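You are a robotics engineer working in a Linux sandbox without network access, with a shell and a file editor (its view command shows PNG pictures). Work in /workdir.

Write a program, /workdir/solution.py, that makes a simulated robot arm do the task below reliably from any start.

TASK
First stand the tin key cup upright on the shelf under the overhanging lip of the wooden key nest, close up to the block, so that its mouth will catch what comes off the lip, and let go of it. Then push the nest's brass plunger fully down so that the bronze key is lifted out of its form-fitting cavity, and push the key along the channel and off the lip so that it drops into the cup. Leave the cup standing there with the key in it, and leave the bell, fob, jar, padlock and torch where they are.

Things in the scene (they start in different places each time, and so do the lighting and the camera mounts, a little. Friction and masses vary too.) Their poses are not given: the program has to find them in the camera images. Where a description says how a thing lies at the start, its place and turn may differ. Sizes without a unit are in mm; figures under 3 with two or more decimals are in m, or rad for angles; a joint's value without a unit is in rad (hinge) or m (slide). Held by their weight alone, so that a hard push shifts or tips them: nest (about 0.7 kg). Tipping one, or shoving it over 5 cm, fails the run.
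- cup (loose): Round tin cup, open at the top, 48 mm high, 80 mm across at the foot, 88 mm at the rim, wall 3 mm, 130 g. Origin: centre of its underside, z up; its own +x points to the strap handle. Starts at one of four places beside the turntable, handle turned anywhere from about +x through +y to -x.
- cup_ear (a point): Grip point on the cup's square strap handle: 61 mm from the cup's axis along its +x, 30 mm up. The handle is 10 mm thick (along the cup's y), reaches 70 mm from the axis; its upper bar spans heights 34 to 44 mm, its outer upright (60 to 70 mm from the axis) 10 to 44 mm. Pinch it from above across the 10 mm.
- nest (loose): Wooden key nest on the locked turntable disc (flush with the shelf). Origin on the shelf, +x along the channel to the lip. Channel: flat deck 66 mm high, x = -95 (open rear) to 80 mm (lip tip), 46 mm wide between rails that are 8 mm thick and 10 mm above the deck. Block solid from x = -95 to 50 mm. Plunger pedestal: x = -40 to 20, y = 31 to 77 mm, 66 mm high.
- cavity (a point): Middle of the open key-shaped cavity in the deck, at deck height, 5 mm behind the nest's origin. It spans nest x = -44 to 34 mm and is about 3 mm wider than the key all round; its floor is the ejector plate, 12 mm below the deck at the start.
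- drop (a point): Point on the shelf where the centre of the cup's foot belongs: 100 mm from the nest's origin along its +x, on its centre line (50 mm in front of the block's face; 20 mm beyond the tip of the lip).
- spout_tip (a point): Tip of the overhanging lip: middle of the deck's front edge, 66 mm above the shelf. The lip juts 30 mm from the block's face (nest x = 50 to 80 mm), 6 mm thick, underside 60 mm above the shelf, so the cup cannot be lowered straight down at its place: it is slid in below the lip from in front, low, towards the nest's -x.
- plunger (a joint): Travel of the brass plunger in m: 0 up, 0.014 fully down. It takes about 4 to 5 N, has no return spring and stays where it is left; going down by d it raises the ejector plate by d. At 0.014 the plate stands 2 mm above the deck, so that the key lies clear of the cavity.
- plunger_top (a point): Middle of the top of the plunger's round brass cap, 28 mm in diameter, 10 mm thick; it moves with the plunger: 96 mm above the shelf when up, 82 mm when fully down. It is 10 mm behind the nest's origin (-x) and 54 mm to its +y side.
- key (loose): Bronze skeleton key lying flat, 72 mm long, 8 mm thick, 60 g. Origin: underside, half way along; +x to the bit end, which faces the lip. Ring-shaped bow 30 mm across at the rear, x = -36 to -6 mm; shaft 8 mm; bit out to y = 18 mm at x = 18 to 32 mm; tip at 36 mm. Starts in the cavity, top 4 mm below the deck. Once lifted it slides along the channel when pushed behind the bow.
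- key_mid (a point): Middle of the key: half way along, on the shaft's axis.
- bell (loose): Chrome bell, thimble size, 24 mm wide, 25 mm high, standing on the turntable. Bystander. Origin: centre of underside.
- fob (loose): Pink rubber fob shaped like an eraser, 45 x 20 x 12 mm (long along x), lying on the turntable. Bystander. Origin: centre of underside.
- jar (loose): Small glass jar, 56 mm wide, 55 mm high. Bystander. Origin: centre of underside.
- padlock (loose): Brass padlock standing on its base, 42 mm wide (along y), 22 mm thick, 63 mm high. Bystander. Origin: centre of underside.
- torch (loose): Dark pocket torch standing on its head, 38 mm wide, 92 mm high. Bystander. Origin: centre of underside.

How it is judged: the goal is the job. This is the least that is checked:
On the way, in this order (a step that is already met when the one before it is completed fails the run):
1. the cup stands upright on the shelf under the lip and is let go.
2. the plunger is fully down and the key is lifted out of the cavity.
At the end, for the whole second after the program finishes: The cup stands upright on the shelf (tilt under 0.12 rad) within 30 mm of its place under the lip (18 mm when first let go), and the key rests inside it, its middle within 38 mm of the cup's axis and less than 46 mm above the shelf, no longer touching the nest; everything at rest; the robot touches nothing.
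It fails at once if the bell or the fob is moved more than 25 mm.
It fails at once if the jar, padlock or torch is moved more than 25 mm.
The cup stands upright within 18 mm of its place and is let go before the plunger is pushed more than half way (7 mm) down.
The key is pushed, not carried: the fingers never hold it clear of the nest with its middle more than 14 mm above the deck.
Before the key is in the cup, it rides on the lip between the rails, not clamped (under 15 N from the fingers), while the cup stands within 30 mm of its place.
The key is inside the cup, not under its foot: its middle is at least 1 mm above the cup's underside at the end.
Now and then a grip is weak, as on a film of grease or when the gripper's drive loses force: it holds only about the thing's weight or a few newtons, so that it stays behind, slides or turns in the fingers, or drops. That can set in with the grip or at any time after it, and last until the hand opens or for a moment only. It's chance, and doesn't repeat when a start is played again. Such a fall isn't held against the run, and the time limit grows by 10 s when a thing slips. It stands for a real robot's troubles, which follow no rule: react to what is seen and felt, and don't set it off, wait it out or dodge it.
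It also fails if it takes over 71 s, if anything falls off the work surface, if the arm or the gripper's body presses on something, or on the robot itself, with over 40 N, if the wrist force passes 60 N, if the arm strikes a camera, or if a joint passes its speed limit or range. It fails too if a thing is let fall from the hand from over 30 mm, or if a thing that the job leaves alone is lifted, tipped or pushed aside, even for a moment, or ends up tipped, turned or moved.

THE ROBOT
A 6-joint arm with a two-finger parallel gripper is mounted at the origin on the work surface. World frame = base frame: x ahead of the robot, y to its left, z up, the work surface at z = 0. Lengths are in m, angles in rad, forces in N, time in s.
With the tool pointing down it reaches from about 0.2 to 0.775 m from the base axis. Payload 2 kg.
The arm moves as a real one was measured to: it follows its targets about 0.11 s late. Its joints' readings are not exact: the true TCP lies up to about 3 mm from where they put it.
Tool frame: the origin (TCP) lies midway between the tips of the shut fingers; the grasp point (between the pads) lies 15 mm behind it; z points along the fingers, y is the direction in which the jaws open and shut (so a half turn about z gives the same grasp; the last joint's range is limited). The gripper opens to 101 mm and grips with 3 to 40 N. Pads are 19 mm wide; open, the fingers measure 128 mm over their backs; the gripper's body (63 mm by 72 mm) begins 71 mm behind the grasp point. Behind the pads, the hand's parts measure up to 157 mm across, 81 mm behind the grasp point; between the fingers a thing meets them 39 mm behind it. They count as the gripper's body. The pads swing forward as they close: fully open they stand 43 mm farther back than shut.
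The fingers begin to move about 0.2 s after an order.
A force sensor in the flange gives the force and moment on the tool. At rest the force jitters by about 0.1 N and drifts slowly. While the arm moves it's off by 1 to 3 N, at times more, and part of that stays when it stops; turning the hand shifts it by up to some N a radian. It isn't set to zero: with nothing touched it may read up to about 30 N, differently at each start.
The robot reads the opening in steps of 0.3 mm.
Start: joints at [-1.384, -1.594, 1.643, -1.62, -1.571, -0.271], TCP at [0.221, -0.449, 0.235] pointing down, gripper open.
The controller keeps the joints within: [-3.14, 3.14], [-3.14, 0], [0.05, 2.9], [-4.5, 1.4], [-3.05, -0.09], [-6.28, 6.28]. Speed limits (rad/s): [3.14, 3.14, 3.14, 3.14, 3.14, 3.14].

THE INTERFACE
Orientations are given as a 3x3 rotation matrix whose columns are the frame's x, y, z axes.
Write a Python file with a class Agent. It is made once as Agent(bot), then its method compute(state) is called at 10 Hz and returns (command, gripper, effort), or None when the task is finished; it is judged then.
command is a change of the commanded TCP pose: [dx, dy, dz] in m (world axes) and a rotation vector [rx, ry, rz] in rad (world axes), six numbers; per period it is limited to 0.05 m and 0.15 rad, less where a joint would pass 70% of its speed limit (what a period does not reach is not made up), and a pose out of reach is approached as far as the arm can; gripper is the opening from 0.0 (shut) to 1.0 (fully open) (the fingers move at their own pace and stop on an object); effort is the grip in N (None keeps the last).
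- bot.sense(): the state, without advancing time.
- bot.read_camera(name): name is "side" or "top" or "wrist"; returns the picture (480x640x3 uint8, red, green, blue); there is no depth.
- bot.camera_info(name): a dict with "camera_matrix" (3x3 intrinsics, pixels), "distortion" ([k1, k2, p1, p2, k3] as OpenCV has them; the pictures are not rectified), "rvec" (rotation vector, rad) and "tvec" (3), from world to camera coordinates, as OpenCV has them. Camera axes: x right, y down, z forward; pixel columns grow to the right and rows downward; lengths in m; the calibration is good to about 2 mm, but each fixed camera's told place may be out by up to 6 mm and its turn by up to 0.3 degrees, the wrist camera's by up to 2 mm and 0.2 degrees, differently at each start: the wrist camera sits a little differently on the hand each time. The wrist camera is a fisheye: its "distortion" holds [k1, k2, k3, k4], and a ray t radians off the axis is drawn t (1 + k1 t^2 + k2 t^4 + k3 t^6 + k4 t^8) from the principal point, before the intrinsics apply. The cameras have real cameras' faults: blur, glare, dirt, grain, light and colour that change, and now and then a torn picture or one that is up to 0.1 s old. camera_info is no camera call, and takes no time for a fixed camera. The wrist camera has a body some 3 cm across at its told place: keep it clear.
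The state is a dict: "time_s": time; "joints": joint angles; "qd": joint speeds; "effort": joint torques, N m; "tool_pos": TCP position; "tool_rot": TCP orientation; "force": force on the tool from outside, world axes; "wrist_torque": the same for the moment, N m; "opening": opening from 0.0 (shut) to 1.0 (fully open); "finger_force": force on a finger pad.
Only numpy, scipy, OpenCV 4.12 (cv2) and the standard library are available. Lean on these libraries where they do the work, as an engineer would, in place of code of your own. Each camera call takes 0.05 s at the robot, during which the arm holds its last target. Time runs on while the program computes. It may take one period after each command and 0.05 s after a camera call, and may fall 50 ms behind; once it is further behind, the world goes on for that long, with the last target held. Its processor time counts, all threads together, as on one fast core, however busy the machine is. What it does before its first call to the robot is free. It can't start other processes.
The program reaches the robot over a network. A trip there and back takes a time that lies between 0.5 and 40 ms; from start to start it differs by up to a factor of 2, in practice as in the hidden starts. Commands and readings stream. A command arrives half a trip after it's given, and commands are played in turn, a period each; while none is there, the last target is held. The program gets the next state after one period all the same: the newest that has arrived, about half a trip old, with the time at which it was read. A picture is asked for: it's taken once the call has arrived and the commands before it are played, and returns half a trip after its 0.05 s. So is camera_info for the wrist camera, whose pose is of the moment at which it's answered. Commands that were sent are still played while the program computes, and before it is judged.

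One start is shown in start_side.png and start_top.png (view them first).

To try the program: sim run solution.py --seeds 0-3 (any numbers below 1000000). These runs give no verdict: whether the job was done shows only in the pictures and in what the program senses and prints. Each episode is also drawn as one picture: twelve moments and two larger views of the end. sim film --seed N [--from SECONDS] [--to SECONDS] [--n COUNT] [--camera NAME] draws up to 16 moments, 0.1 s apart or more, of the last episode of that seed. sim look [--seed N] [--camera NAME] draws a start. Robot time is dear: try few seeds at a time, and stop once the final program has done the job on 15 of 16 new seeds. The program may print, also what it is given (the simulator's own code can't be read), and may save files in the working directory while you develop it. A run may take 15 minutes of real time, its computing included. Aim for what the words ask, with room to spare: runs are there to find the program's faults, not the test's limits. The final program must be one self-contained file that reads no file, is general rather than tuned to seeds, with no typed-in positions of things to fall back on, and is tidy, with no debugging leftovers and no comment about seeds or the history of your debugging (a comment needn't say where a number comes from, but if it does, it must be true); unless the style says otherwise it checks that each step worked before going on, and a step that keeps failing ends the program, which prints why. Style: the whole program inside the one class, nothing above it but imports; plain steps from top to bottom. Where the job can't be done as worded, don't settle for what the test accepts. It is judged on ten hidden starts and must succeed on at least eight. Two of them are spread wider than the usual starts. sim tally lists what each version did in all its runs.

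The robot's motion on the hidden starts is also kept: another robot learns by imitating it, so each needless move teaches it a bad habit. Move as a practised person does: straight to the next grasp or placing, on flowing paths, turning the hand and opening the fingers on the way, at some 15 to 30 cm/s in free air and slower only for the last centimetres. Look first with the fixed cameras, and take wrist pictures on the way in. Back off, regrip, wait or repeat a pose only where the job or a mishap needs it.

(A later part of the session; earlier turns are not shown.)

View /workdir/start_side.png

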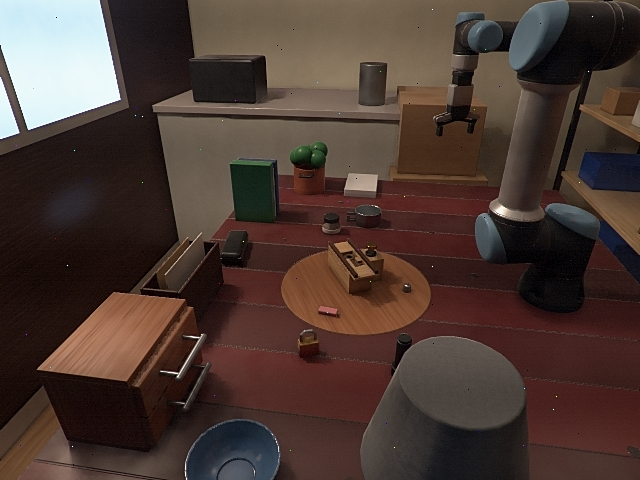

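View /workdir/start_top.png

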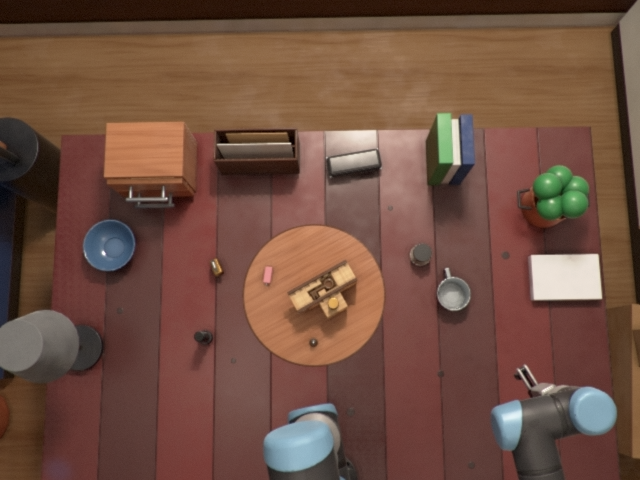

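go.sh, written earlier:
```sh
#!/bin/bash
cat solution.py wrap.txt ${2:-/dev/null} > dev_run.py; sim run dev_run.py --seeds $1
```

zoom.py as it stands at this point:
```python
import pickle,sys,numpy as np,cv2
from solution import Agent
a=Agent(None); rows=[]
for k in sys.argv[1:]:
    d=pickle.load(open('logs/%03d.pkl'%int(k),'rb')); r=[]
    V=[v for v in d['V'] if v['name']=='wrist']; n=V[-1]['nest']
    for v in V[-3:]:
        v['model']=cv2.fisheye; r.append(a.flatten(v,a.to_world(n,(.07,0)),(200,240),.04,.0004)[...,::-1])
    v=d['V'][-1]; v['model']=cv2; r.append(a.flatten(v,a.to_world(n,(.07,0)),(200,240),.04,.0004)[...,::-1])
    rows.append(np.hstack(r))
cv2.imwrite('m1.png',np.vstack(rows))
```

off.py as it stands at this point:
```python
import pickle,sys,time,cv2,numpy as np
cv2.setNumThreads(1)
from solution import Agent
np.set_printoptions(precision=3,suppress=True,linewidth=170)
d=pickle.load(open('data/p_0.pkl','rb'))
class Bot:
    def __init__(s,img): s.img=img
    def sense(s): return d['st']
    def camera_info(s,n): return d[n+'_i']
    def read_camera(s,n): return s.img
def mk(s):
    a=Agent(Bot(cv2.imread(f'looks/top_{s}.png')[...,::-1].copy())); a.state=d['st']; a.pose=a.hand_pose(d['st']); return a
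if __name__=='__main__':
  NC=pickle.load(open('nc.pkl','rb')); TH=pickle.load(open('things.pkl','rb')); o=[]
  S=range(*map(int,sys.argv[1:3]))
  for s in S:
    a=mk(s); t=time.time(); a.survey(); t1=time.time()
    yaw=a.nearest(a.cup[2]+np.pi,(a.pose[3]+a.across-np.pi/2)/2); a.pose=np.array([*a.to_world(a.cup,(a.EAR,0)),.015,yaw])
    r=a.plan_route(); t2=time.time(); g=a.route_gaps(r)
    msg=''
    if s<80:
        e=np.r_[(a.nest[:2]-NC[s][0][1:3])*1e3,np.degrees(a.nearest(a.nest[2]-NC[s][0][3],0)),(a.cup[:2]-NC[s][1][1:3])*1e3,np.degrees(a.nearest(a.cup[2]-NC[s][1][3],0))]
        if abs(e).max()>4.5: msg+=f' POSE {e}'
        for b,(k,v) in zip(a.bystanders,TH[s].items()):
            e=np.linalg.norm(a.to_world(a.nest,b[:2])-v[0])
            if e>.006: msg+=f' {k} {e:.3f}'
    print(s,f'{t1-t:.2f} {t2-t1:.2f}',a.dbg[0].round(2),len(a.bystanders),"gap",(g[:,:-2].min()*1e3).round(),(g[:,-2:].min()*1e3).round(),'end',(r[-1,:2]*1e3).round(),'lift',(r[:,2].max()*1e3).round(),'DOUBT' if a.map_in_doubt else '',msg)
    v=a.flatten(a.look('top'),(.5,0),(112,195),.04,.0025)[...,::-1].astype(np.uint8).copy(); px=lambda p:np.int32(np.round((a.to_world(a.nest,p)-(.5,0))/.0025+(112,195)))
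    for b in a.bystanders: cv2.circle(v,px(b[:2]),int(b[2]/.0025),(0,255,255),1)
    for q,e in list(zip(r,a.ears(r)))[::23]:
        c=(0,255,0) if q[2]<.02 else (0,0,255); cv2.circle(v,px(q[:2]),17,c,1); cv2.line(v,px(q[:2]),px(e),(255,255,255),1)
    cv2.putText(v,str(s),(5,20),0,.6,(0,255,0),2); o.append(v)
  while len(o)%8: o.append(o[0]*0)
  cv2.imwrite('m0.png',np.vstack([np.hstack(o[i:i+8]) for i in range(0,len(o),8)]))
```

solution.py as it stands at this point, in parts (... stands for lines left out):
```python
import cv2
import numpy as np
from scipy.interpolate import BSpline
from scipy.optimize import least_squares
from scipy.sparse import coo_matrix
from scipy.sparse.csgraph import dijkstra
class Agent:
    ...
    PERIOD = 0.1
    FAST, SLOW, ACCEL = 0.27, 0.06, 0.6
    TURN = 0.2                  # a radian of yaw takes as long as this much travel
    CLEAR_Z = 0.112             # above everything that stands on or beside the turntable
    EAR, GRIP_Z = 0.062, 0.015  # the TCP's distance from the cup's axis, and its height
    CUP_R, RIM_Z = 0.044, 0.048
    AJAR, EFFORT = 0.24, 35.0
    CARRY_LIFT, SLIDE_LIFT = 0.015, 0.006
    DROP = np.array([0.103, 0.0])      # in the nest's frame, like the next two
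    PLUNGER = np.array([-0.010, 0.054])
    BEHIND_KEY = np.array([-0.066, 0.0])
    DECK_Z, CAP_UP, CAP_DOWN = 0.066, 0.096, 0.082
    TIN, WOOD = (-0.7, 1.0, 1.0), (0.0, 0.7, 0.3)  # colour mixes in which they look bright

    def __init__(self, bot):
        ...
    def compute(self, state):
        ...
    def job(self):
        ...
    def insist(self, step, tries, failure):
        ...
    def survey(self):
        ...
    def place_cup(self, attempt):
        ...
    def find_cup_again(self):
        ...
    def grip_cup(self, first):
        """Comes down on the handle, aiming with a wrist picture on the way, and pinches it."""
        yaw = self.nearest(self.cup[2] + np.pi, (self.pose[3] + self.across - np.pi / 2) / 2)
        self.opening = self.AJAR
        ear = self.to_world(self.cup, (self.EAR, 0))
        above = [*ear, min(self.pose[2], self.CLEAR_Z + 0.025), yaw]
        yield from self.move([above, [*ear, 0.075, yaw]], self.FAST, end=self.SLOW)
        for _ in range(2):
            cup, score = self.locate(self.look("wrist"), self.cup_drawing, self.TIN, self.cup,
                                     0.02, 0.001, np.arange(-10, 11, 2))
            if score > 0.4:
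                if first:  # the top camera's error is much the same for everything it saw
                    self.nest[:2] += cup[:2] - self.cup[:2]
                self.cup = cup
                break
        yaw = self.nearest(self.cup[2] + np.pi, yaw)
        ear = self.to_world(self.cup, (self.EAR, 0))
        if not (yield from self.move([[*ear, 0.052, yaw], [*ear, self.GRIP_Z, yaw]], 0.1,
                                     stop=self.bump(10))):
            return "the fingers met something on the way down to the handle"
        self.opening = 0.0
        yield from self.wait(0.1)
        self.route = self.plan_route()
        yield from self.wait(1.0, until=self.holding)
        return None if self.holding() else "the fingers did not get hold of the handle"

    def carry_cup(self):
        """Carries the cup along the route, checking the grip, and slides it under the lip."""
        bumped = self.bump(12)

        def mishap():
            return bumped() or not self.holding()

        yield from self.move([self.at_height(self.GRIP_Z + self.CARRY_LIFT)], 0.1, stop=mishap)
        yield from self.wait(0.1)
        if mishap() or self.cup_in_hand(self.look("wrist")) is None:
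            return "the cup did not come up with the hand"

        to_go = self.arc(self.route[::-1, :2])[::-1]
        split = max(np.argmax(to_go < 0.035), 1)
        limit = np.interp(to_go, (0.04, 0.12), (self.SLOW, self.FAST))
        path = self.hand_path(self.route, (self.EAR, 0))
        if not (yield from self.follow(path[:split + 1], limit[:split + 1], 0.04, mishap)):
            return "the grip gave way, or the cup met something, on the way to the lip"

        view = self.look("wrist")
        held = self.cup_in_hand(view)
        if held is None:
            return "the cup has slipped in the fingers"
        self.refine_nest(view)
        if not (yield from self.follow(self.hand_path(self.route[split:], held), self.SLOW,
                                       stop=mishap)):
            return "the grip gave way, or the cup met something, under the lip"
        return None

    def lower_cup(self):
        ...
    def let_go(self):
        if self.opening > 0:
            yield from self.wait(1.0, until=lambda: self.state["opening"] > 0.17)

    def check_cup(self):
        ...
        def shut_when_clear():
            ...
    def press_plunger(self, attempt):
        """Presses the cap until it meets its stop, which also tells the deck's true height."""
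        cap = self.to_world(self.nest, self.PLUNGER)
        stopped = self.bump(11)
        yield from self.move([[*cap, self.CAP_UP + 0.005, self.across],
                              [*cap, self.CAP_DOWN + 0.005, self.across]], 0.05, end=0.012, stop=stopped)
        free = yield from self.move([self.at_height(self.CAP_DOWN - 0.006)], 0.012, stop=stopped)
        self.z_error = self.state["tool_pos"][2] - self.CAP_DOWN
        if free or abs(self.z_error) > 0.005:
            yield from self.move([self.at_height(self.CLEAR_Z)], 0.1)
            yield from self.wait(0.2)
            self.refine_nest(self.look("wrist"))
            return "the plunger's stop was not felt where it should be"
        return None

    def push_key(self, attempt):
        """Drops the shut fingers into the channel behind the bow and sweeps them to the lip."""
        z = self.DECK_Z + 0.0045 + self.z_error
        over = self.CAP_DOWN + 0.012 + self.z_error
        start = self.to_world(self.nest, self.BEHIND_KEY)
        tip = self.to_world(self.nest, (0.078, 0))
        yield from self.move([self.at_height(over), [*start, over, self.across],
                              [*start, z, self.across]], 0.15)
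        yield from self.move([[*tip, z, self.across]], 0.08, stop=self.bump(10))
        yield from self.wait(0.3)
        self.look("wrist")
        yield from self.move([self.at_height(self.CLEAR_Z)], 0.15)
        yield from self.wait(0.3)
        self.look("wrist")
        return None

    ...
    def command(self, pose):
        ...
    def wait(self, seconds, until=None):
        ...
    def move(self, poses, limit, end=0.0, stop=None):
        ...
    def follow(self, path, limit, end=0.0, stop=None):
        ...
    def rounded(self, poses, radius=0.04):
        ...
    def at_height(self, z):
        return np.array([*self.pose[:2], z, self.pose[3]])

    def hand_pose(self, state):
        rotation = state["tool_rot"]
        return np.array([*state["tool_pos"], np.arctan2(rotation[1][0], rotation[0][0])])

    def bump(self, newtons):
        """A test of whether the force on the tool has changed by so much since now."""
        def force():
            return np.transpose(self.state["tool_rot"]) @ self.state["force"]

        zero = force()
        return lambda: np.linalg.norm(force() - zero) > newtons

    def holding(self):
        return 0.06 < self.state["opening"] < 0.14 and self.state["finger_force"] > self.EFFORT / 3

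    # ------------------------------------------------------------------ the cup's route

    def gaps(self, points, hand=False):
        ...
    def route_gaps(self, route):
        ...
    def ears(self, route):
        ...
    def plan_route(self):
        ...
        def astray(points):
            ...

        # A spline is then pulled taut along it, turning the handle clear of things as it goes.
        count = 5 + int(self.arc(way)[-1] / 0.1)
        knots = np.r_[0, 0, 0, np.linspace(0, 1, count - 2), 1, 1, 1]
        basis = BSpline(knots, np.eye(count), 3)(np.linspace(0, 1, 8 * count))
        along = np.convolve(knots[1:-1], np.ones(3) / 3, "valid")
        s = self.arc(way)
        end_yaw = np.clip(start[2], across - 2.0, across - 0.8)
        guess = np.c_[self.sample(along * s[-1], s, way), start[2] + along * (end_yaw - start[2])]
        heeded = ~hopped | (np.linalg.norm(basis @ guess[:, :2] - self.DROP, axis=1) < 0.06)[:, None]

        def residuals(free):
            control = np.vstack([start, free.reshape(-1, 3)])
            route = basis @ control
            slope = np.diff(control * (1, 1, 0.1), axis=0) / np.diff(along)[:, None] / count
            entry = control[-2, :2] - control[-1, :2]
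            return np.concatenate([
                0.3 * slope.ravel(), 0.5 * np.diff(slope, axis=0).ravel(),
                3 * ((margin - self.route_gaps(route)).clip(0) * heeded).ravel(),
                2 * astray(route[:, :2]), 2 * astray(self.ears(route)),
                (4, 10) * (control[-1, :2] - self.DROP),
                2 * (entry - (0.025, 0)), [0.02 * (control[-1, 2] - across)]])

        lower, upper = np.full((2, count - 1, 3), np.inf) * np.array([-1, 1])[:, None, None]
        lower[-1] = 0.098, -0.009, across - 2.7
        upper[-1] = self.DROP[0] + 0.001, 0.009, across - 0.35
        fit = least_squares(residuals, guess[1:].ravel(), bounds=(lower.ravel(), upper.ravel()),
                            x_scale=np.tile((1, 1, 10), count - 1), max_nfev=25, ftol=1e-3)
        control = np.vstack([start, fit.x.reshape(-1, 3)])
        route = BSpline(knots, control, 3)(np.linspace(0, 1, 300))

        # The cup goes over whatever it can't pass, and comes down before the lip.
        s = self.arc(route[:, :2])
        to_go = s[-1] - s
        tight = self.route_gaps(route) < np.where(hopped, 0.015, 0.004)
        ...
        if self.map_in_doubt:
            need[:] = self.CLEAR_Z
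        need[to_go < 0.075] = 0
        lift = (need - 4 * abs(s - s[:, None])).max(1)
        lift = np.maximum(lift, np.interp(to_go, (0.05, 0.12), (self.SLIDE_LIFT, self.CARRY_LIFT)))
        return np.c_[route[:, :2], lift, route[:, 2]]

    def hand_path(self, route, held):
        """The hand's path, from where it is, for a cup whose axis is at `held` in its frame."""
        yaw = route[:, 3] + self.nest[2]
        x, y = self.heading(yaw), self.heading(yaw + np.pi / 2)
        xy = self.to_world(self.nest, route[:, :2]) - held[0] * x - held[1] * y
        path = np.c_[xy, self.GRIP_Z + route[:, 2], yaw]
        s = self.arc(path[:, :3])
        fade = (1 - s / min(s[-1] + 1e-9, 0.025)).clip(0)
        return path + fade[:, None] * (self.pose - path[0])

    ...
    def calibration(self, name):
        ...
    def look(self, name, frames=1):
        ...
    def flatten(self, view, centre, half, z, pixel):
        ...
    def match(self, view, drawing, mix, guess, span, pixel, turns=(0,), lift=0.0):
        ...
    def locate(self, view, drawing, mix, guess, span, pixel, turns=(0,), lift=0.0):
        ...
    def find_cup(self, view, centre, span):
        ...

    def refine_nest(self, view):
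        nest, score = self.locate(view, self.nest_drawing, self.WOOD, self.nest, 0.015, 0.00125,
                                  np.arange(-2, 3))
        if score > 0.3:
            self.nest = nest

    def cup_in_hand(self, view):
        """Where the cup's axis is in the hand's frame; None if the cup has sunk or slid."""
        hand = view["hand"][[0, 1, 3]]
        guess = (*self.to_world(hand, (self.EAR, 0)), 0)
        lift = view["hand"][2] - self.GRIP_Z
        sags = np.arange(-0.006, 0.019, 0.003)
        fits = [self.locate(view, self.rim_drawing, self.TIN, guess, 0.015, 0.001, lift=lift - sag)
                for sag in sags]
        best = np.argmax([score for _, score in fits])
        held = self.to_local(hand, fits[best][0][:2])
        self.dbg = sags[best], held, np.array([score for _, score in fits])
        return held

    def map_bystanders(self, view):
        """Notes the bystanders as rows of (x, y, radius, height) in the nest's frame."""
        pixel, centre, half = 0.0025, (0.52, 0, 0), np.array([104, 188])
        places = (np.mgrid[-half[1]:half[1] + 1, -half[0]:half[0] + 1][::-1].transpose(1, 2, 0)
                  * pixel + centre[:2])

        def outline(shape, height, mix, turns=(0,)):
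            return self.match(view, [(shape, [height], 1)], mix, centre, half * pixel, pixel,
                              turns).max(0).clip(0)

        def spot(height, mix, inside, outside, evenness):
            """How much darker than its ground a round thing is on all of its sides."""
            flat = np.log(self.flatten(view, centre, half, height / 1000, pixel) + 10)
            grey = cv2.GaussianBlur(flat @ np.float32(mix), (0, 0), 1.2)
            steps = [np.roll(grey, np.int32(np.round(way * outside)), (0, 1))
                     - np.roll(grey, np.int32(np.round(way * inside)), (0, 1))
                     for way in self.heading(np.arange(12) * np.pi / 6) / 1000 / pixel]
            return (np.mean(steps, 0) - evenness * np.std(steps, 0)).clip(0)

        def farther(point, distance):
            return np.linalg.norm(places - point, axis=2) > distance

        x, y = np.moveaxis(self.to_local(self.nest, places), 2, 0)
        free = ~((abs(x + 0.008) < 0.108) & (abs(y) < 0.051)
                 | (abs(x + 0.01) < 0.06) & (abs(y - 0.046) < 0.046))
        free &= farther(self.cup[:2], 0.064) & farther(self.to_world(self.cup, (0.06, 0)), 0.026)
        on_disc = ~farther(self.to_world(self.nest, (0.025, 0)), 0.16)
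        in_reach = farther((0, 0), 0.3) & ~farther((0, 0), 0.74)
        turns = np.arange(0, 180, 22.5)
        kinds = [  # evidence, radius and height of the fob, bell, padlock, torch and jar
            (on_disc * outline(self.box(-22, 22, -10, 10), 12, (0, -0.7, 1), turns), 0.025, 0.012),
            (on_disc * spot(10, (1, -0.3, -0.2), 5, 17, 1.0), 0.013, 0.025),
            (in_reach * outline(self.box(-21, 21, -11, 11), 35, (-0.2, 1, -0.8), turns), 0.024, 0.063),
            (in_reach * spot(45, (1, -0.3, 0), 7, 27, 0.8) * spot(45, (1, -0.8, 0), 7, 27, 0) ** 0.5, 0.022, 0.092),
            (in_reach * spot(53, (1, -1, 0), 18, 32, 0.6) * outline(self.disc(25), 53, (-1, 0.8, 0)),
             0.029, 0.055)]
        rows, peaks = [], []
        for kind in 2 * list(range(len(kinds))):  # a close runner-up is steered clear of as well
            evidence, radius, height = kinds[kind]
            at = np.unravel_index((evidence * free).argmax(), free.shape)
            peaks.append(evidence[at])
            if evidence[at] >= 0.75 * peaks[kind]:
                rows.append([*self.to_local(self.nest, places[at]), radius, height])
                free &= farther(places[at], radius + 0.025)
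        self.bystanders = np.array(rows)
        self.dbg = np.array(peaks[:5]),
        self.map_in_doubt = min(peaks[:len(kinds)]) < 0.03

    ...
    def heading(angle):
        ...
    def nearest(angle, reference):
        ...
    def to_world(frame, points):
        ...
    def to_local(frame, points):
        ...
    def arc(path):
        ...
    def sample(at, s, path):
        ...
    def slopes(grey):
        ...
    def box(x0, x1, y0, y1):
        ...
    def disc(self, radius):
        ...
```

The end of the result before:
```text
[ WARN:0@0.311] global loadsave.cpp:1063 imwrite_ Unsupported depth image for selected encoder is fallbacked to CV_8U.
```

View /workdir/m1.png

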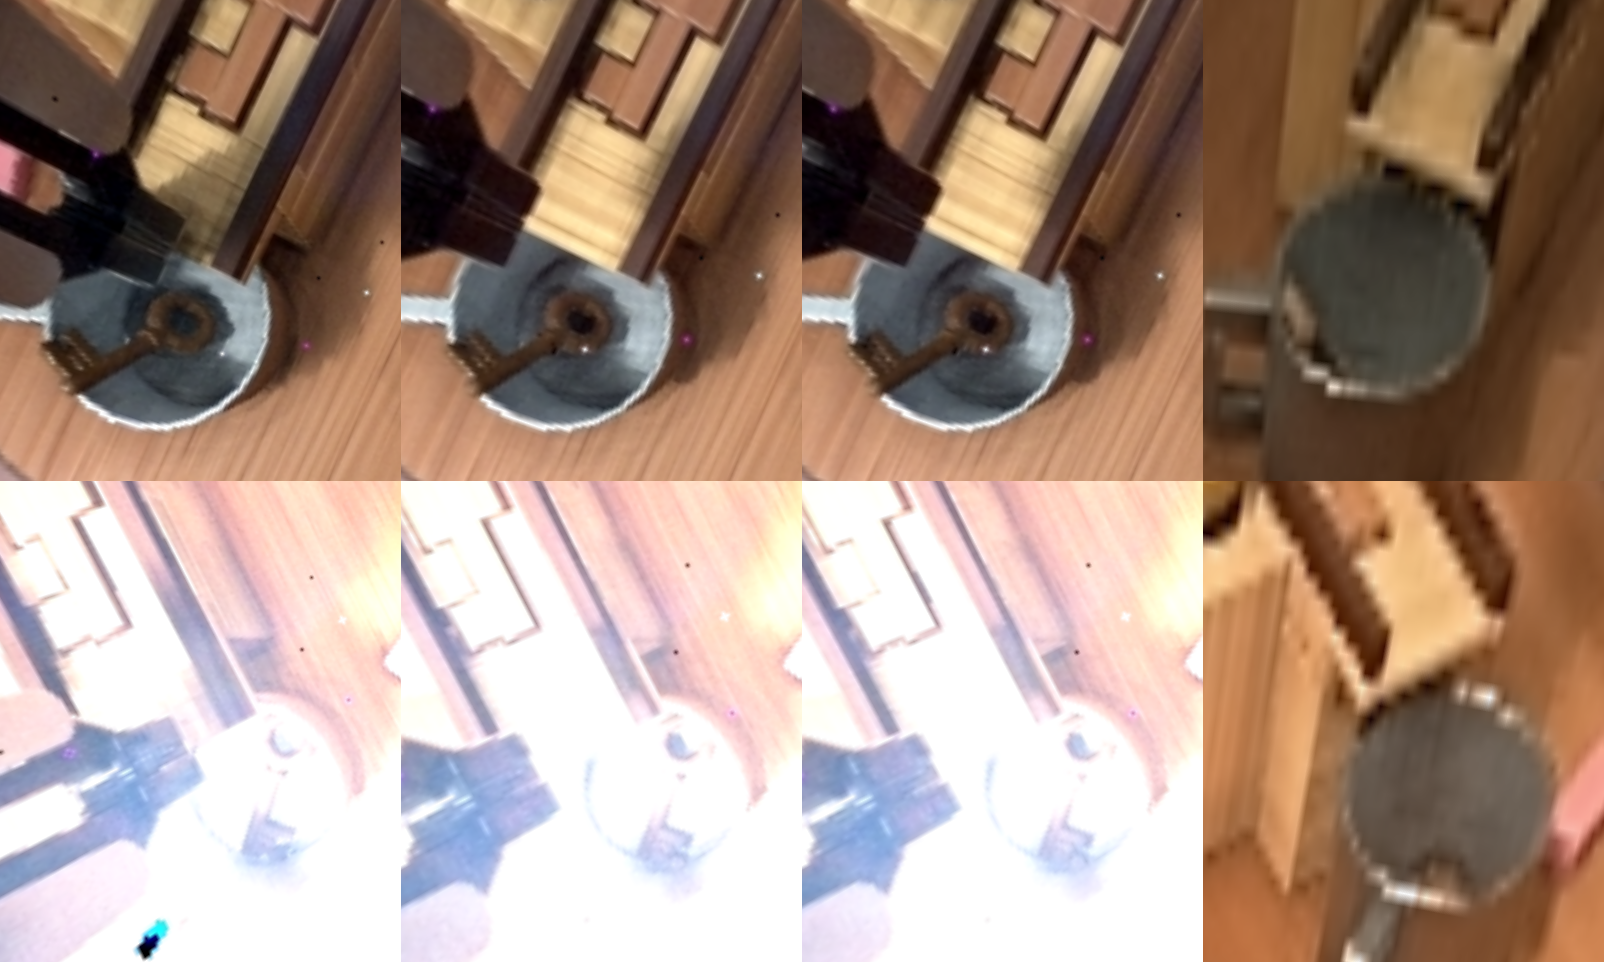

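```bash
cd /workdir; cat > x1.txt <<'E'
    def push_key(self, attempt):
        z = self.DECK_Z + 0.0045 + self.z_error
        over = self.CAP_DOWN + 0.012 + self.z_error
        start = self.to_world(self.nest, self.BEHIND_KEY)
        P=lambda x:[*self.to_world(self.nest, (x, 0)),z,self.across]
        yield from self.move([self.at_height(over), [*start, over, self.across],[*start, z, self.across]], 0.15)
        yield from self.wait(0.2); self.look('wrist')
        yield from self.move([P(.022)], 0.08)
        for x in np.arange(.026,.079,.004):
            yield from self.move([P(x)], 0.03); yield from self.wait(0.1); self.look('wrist')
        yield from self.move([self.at_height(self.CLEAR_Z)], 0.15)
E
./go.sh 1 x1.txt; cat > z2.py <<'E'
import pickle,sys,numpy as np,cv2
from solution import Agent
a=Agent(None)
d=pickle.load(open('logs/%03d.pkl'%int(sys.argv[1]),'rb')); r=[]
V=[v for v in d['V'] if v['name']=='wrist' and v['who']=='push_key']; n=V[-1]['nest']
for v in V:
    v['model']=cv2.fisheye; f=a.flatten(v,a.to_world(n,(.06,0)),(400,400),.07,.0004)[...,::-1].astype(np.uint8)
    f=cv2.warpAffine(f,cv2.getRotationMatrix2D((400,400),np.degrees(n[2]),1),(801,801))[260:520,100:700].copy()
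    for x in range(-40,170,20): cv2.line(f,(int(300+(x-60)*2.5),0),(int(300+(x-60)*2.5),12 if x!=80 else 30),(0,255,0),1)
    cv2.putText(f,'%.0f'%(a.to_local(n,v['hand'][:2])[0]*1e3),(5,40),0,.7,(0,255,0),2); r.append(f)
while len(r)%3: r.append(r[0]*0)
cv2.imwrite('m1.png',np.vstack([np.hstack(r[i:i+3]) for i in range(0,len(r),3)]))
E
python3 z2.py 2
```

View /workdir/m1.png

```text
seed 1: ran (21.42 s, 0.13 s of it while the program computed)
  peaks (forces smoothed over 0.04 s; joint_speed as a share of its limit): {'wrist_N': 23.18, 'joint_speed': 0.29}
  printed:
    Done: the key is in the cup.
    log 2
seed 1 drawn, picture: /workdir/pics/film_8_1.png
1 run
```

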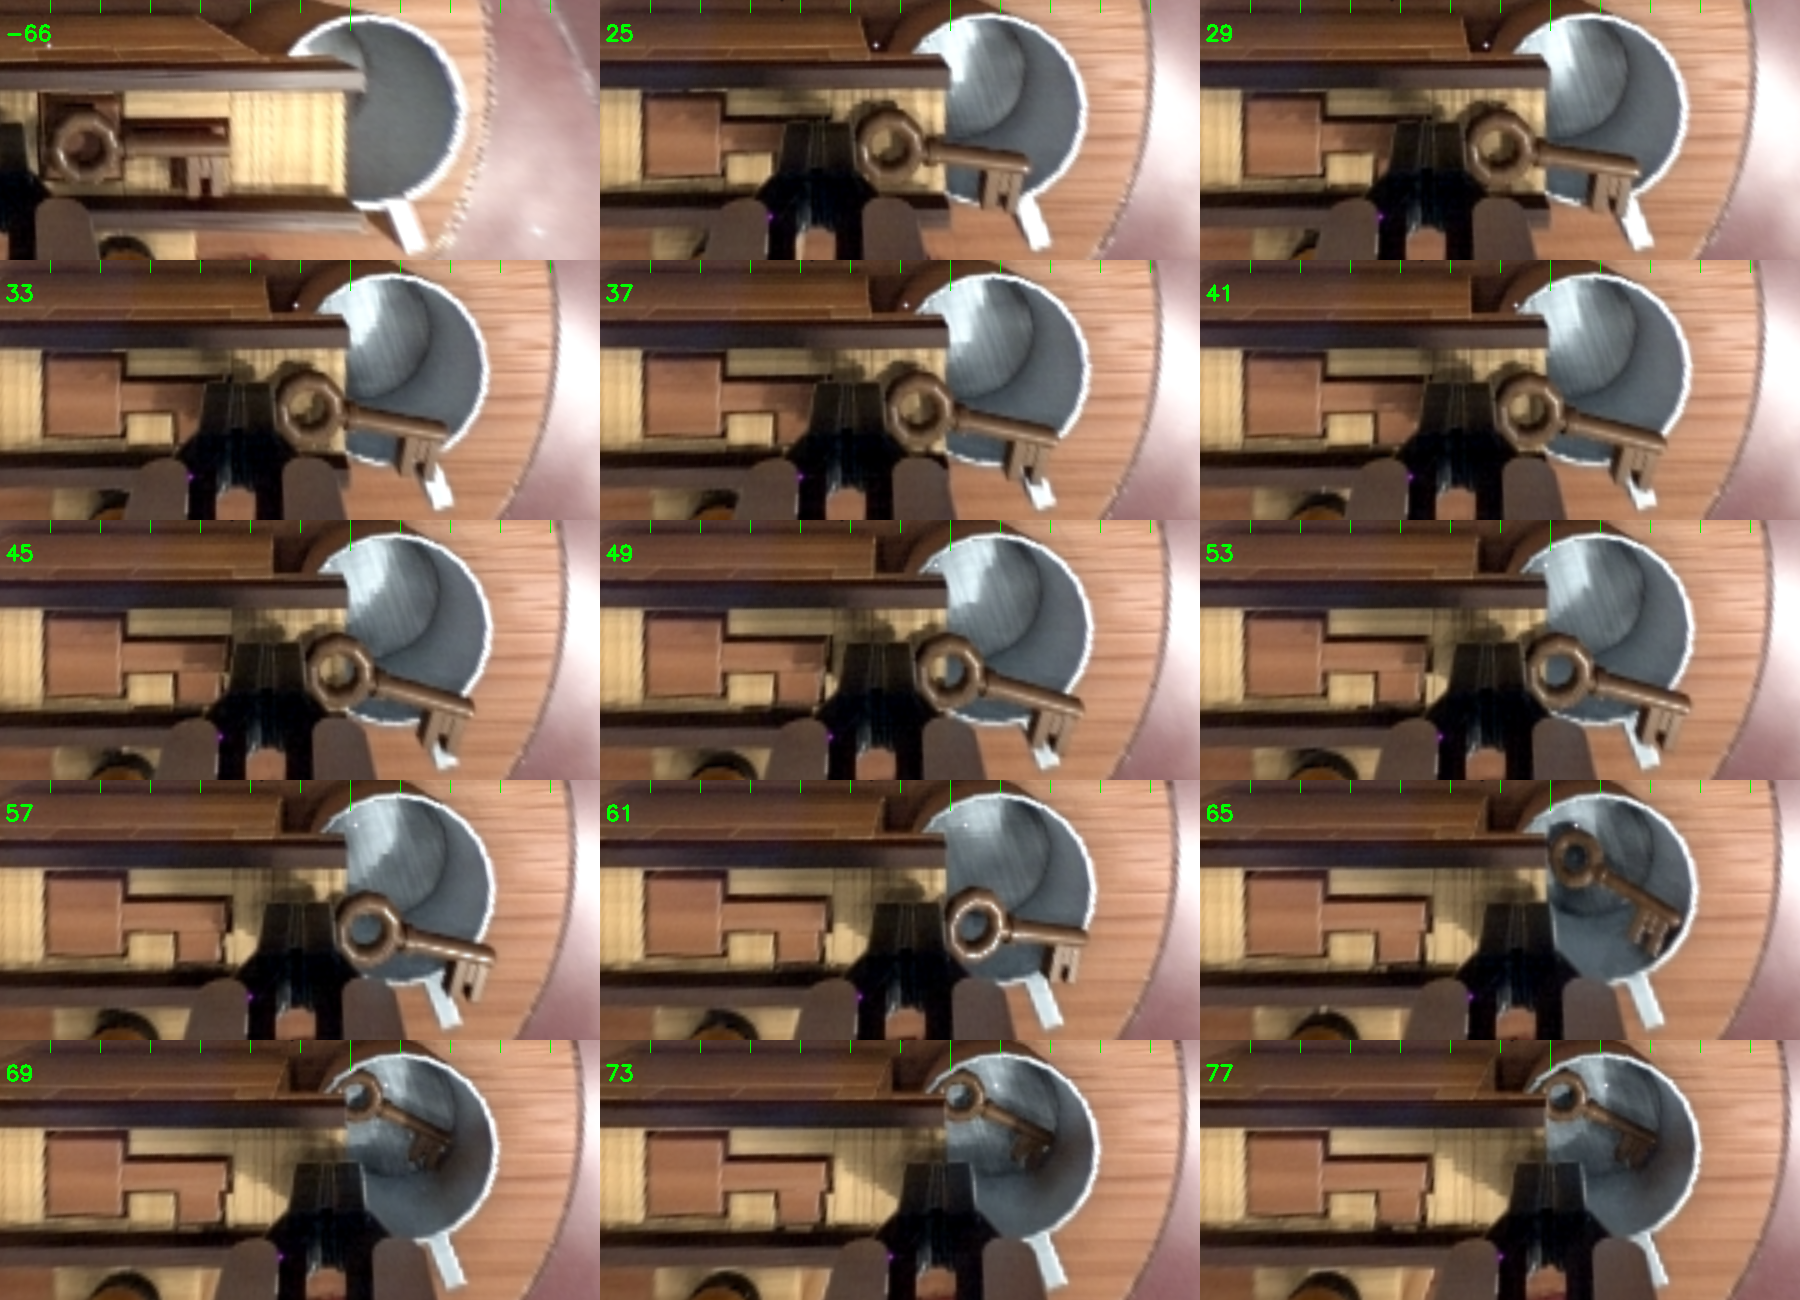

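```bash
cd /workdir; python3 - <<'E'
s=open('solution.py').read()
def rep(a,b):
    global s
    assert s.count(a)==1,a
    s=s.replace(a,b)
def between(a,b,new):
    global s
    i=s.index(a); j=s.index(b,i); s=s[:i]+new+s[j:]
rep("CARRY_LIFT, SLIDE_LIFT = 0.015, 0.006","CARRY_LIFT, SLIDE_LIFT = 0.02, 0.006")
rep("DROP = np.array([0.103, 0.0])  ","DROP = np.array([0.102, 0.002])")
between("    def bump(self","    def holding",'''    def bump(self, newtons, memory=6):
        """A test of whether the force has changed by so much within the last few periods."""
        def force():
            return np.transpose(self.state["tool_rot"]) @ self.state["force"]

        def test():
            past.append(force())
            return np.linalg.norm(past[-1] - np.median(past[:-1][-memory:], axis=0)) > newtons

        past = [force()]
        return test

''')
rep("""        yield from self.wait(0.1)
        self.route = self.plan_route()
""","""        yield from self.wait(0.2)
        self.rest_sag, _ = self.rim_in_hand(self.look("wrist"))
        self.route = self.plan_route()
""")
rep("""        yield from self.wait(0.1)
        if mishap() or self.cup_in_hand(self.look("wrist")) is None:
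            return "the cup did not come up with the hand"
""","""        if mishap() or self.has_slipped(self.look("wrist")):
            return "the cup did not come up with the hand"
""")
rep("""        held = self.cup_in_hand(view)
        if held is None:
            return "the cup has slipped in the fingers"
""","""        if self.has_slipped(view):
            return "the cup has slipped in the fingers"
""")
rep("self.hand_path(self.route[split:], held)","self.hand_path(self.route[split:])")
rep("self.hand_path(self.route, (self.EAR, 0))","self.hand_path(self.route)")
rep('''    def hand_path(self, route, held):
        """The hand's path, from where it is, for a cup whose axis is at `held` in its frame."""''','''    def hand_path(self, route):
        """The hand's path, from where it is, that takes the cup along the route."""''')
rep("- held[0] * x - held[1] * y","- self.held[0] * x - self.held[1] * y")
rep("""        self.route = self.plan_route()
""","""        self.held = np.array([self.EAR, 0])
        self.route = self.plan_route()
""")
between("    def cup_in_hand","    def map_bystanders",'''    def rim_in_hand(self, view):
        """How far the held cup's rim hangs below its place, and its middle in the hand's frame."""
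        hand = view["hand"][[0, 1, 3]]
        guess = (*self.to_world(hand, (self.EAR, 0)), 0)
        lift = view["hand"][2] - self.GRIP_Z
        sags = np.arange(-0.006, 0.025, 0.003)
        poses, scores = zip(*(self.locate(view, self.rim_drawing, self.TIN, guess, 0.02, 0.001,
                                          lift=lift - sag) for sag in sags))
        weights = (np.array(scores) - 0.75 * max(scores)).clip(0)
        self.dbg = np.array(scores).round(2)
        return np.average(sags, weights=weights), self.to_local(hand, poses[np.argmax(scores)][:2])

    def has_slipped(self, view):
        sag, self.held = self.rim_in_hand(view)
        return sag - self.rest_sag > 0.005 or np.linalg.norm(self.held - (self.EAR, 0)) > 0.008

''')
rep("stopped = self.bump(11)","stopped = self.bump(12, memory=100)")
rep('self.state["opening"] > 0.17','self.state["opening"] > 0.125')
rep("""        yield from self.move([[*tip, z, self.across]], 0.08, stop=self.bump(10))
        yield from self.wait(0.3)
        self.look("wrist")
        yield from self.move([self.at_height(self.CLEAR_Z)], 0.15)
""","""        edge = self.to_world(self.nest, (0.048, 0))
        path = self.rounded([self.pose, [*edge, z, self.across], [*tip, z + 0.012, self.across],
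                             [*self.to_world(self.nest, (0.1, 0)), self.CLEAR_Z, self.across]], 0.008)
        yield from self.follow(path, 0.08, stop=self.bump(10))
""")
rep("stopped = self.bump(12, memory=100)","stopped = self.bump(9, memory=100)")
between("        end_yaw = np.clip(","        def residuals","""        places = self.sample(along * s[-1], s, way)
        heeded = ~hopped | (np.linalg.norm(basis @ places - self.DROP, axis=1) < 0.06)[:, None]

""")
between("        fit = least_squares(","        control = np.vstack([start, fit","""        end_yaw = np.clip(start[2], across - 2.0, across - 0.8)
        fits = []
        for yaw, delay in ((end_yaw, 1), (end_yaw, 3), (across - 0.4, 1), (across - 2.5, 1)):
            guess = np.c_[places, start[2] + along ** delay * (yaw - start[2])]
            fits.append(least_squares(
                residuals, guess[1:].ravel(), bounds=(lower.ravel(), upper.ravel()),
                x_scale=np.tile((1, 1, 10), count - 1), max_nfev=20, ftol=0.005))
        fit = min(fits, key=lambda fit: fit.cost)
""")
rep("3 * ((margin","2 * ((margin")
rep("lower[-1] = 0.098, -0.009, across - 2.7","lower[-1] = 0.098, -0.008, across - 2.7")
rep("0.009, across - 0.35","0.008, across - 0.1")
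rep("(0.52, 0, 0), np.array([104, 188])","(0.56, 0, 0), np.array([116, 188])")
open('solution.py','w').write(s)
w=open('wrap.txt').read().replace('cup_in_hand','rim_in_hand'); open('wrap.txt','w').write(w)
E
cat >> off.py <<'E'
E
sed -i "s/S=range(\*map(int,sys.argv\[1:3\]))/S=eval(sys.argv[1])/; s/q\[2\]<.02 /q[2]<.021 /" off.py
OMP_NUM_THREADS=1 python3 off.py "[2,11,15,19,27,28,30,36,38,47,57,60,61,64,68,71]"
```

View /workdir/m0.png

```text
2 0.14 0.12 [0.65 0.21 0.56 0.15 0.12] 6 gap 10.0 9.0 end [103.   2.] lift 20.0  
11 0.13 0.08 [0.66 0.1  0.69 0.03 0.02] 7 gap 6.0 8.0 end [102.   2.] lift 112.0 DOUBT 
15 0.13 0.43 [0.75 0.17 0.76 0.19 0.13] 5 gap -52.0 9.0 end [103.   2.] lift 24.0  
19 0.13 0.21 [0.78 0.23 0.74 0.14 0.16] 5 gap 15.0 9.0 end [103.   2.] lift 20.0  
27 0.13 0.28 [0.78 0.21 0.66 0.2  0.13] 5 gap 24.0 9.0 end [103.   2.] lift 20.0  
28 0.13 0.37 [0.75 0.2  0.72 0.24 0.08] 5 gap 14.0 9.0 end [103.   2.] lift 20.0  
30 0.13 0.23 [0.76 0.2  0.7  0.22 0.16] 5 gap -34.0 8.0 end [102.   2.] lift 37.0  
36 0.13 0.25 [0.79 0.24 0.72 0.2  0.11] 5 gap 14.0 9.0 end [103.   2.] lift 20.0  
38 0.13 0.06 [0.79 0.21 0.78 0.13 0.12] 5 gap 25.0 9.0 end [103.   2.] lift 20.0  
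47 0.13 0.11 [0.76 0.13 0.73 0.16 0.1 ] 5 gap 25.0 9.0 end [103.   2.] lift 20.0  
57 0.14 0.24 [0.82 0.2  0.79 0.17 0.1 ] 5 gap 5.0 8.0 end [102.   2.] lift 20.0  
60 0.13 0.07 [0.74 0.22 0.71 0.15 0.17] 5 gap 25.0 9.0 end [103.   2.] lift 20.0  
61 0.13 0.21 [0.77 0.23 0.67 0.24 0.12] 5 gap 24.0 9.0 end [103.   2.] lift 20.0  
64 0.14 0.25 [0.79 0.15 0.78 0.11 0.1 ] 5 gap 21.0 9.0 end [103.   2.] lift 20.0  
68 0.14 0.20 [0.73 0.17 0.74 0.19 0.12] 5 gap -31.0 4.0 end [98.  3.] lift 37.0  
71 0.13 0.26 [0.75 0.2  0.77 0.17 0.13] 5 gap 16.0 4.0 end [98.  3.] lift 20.0
```

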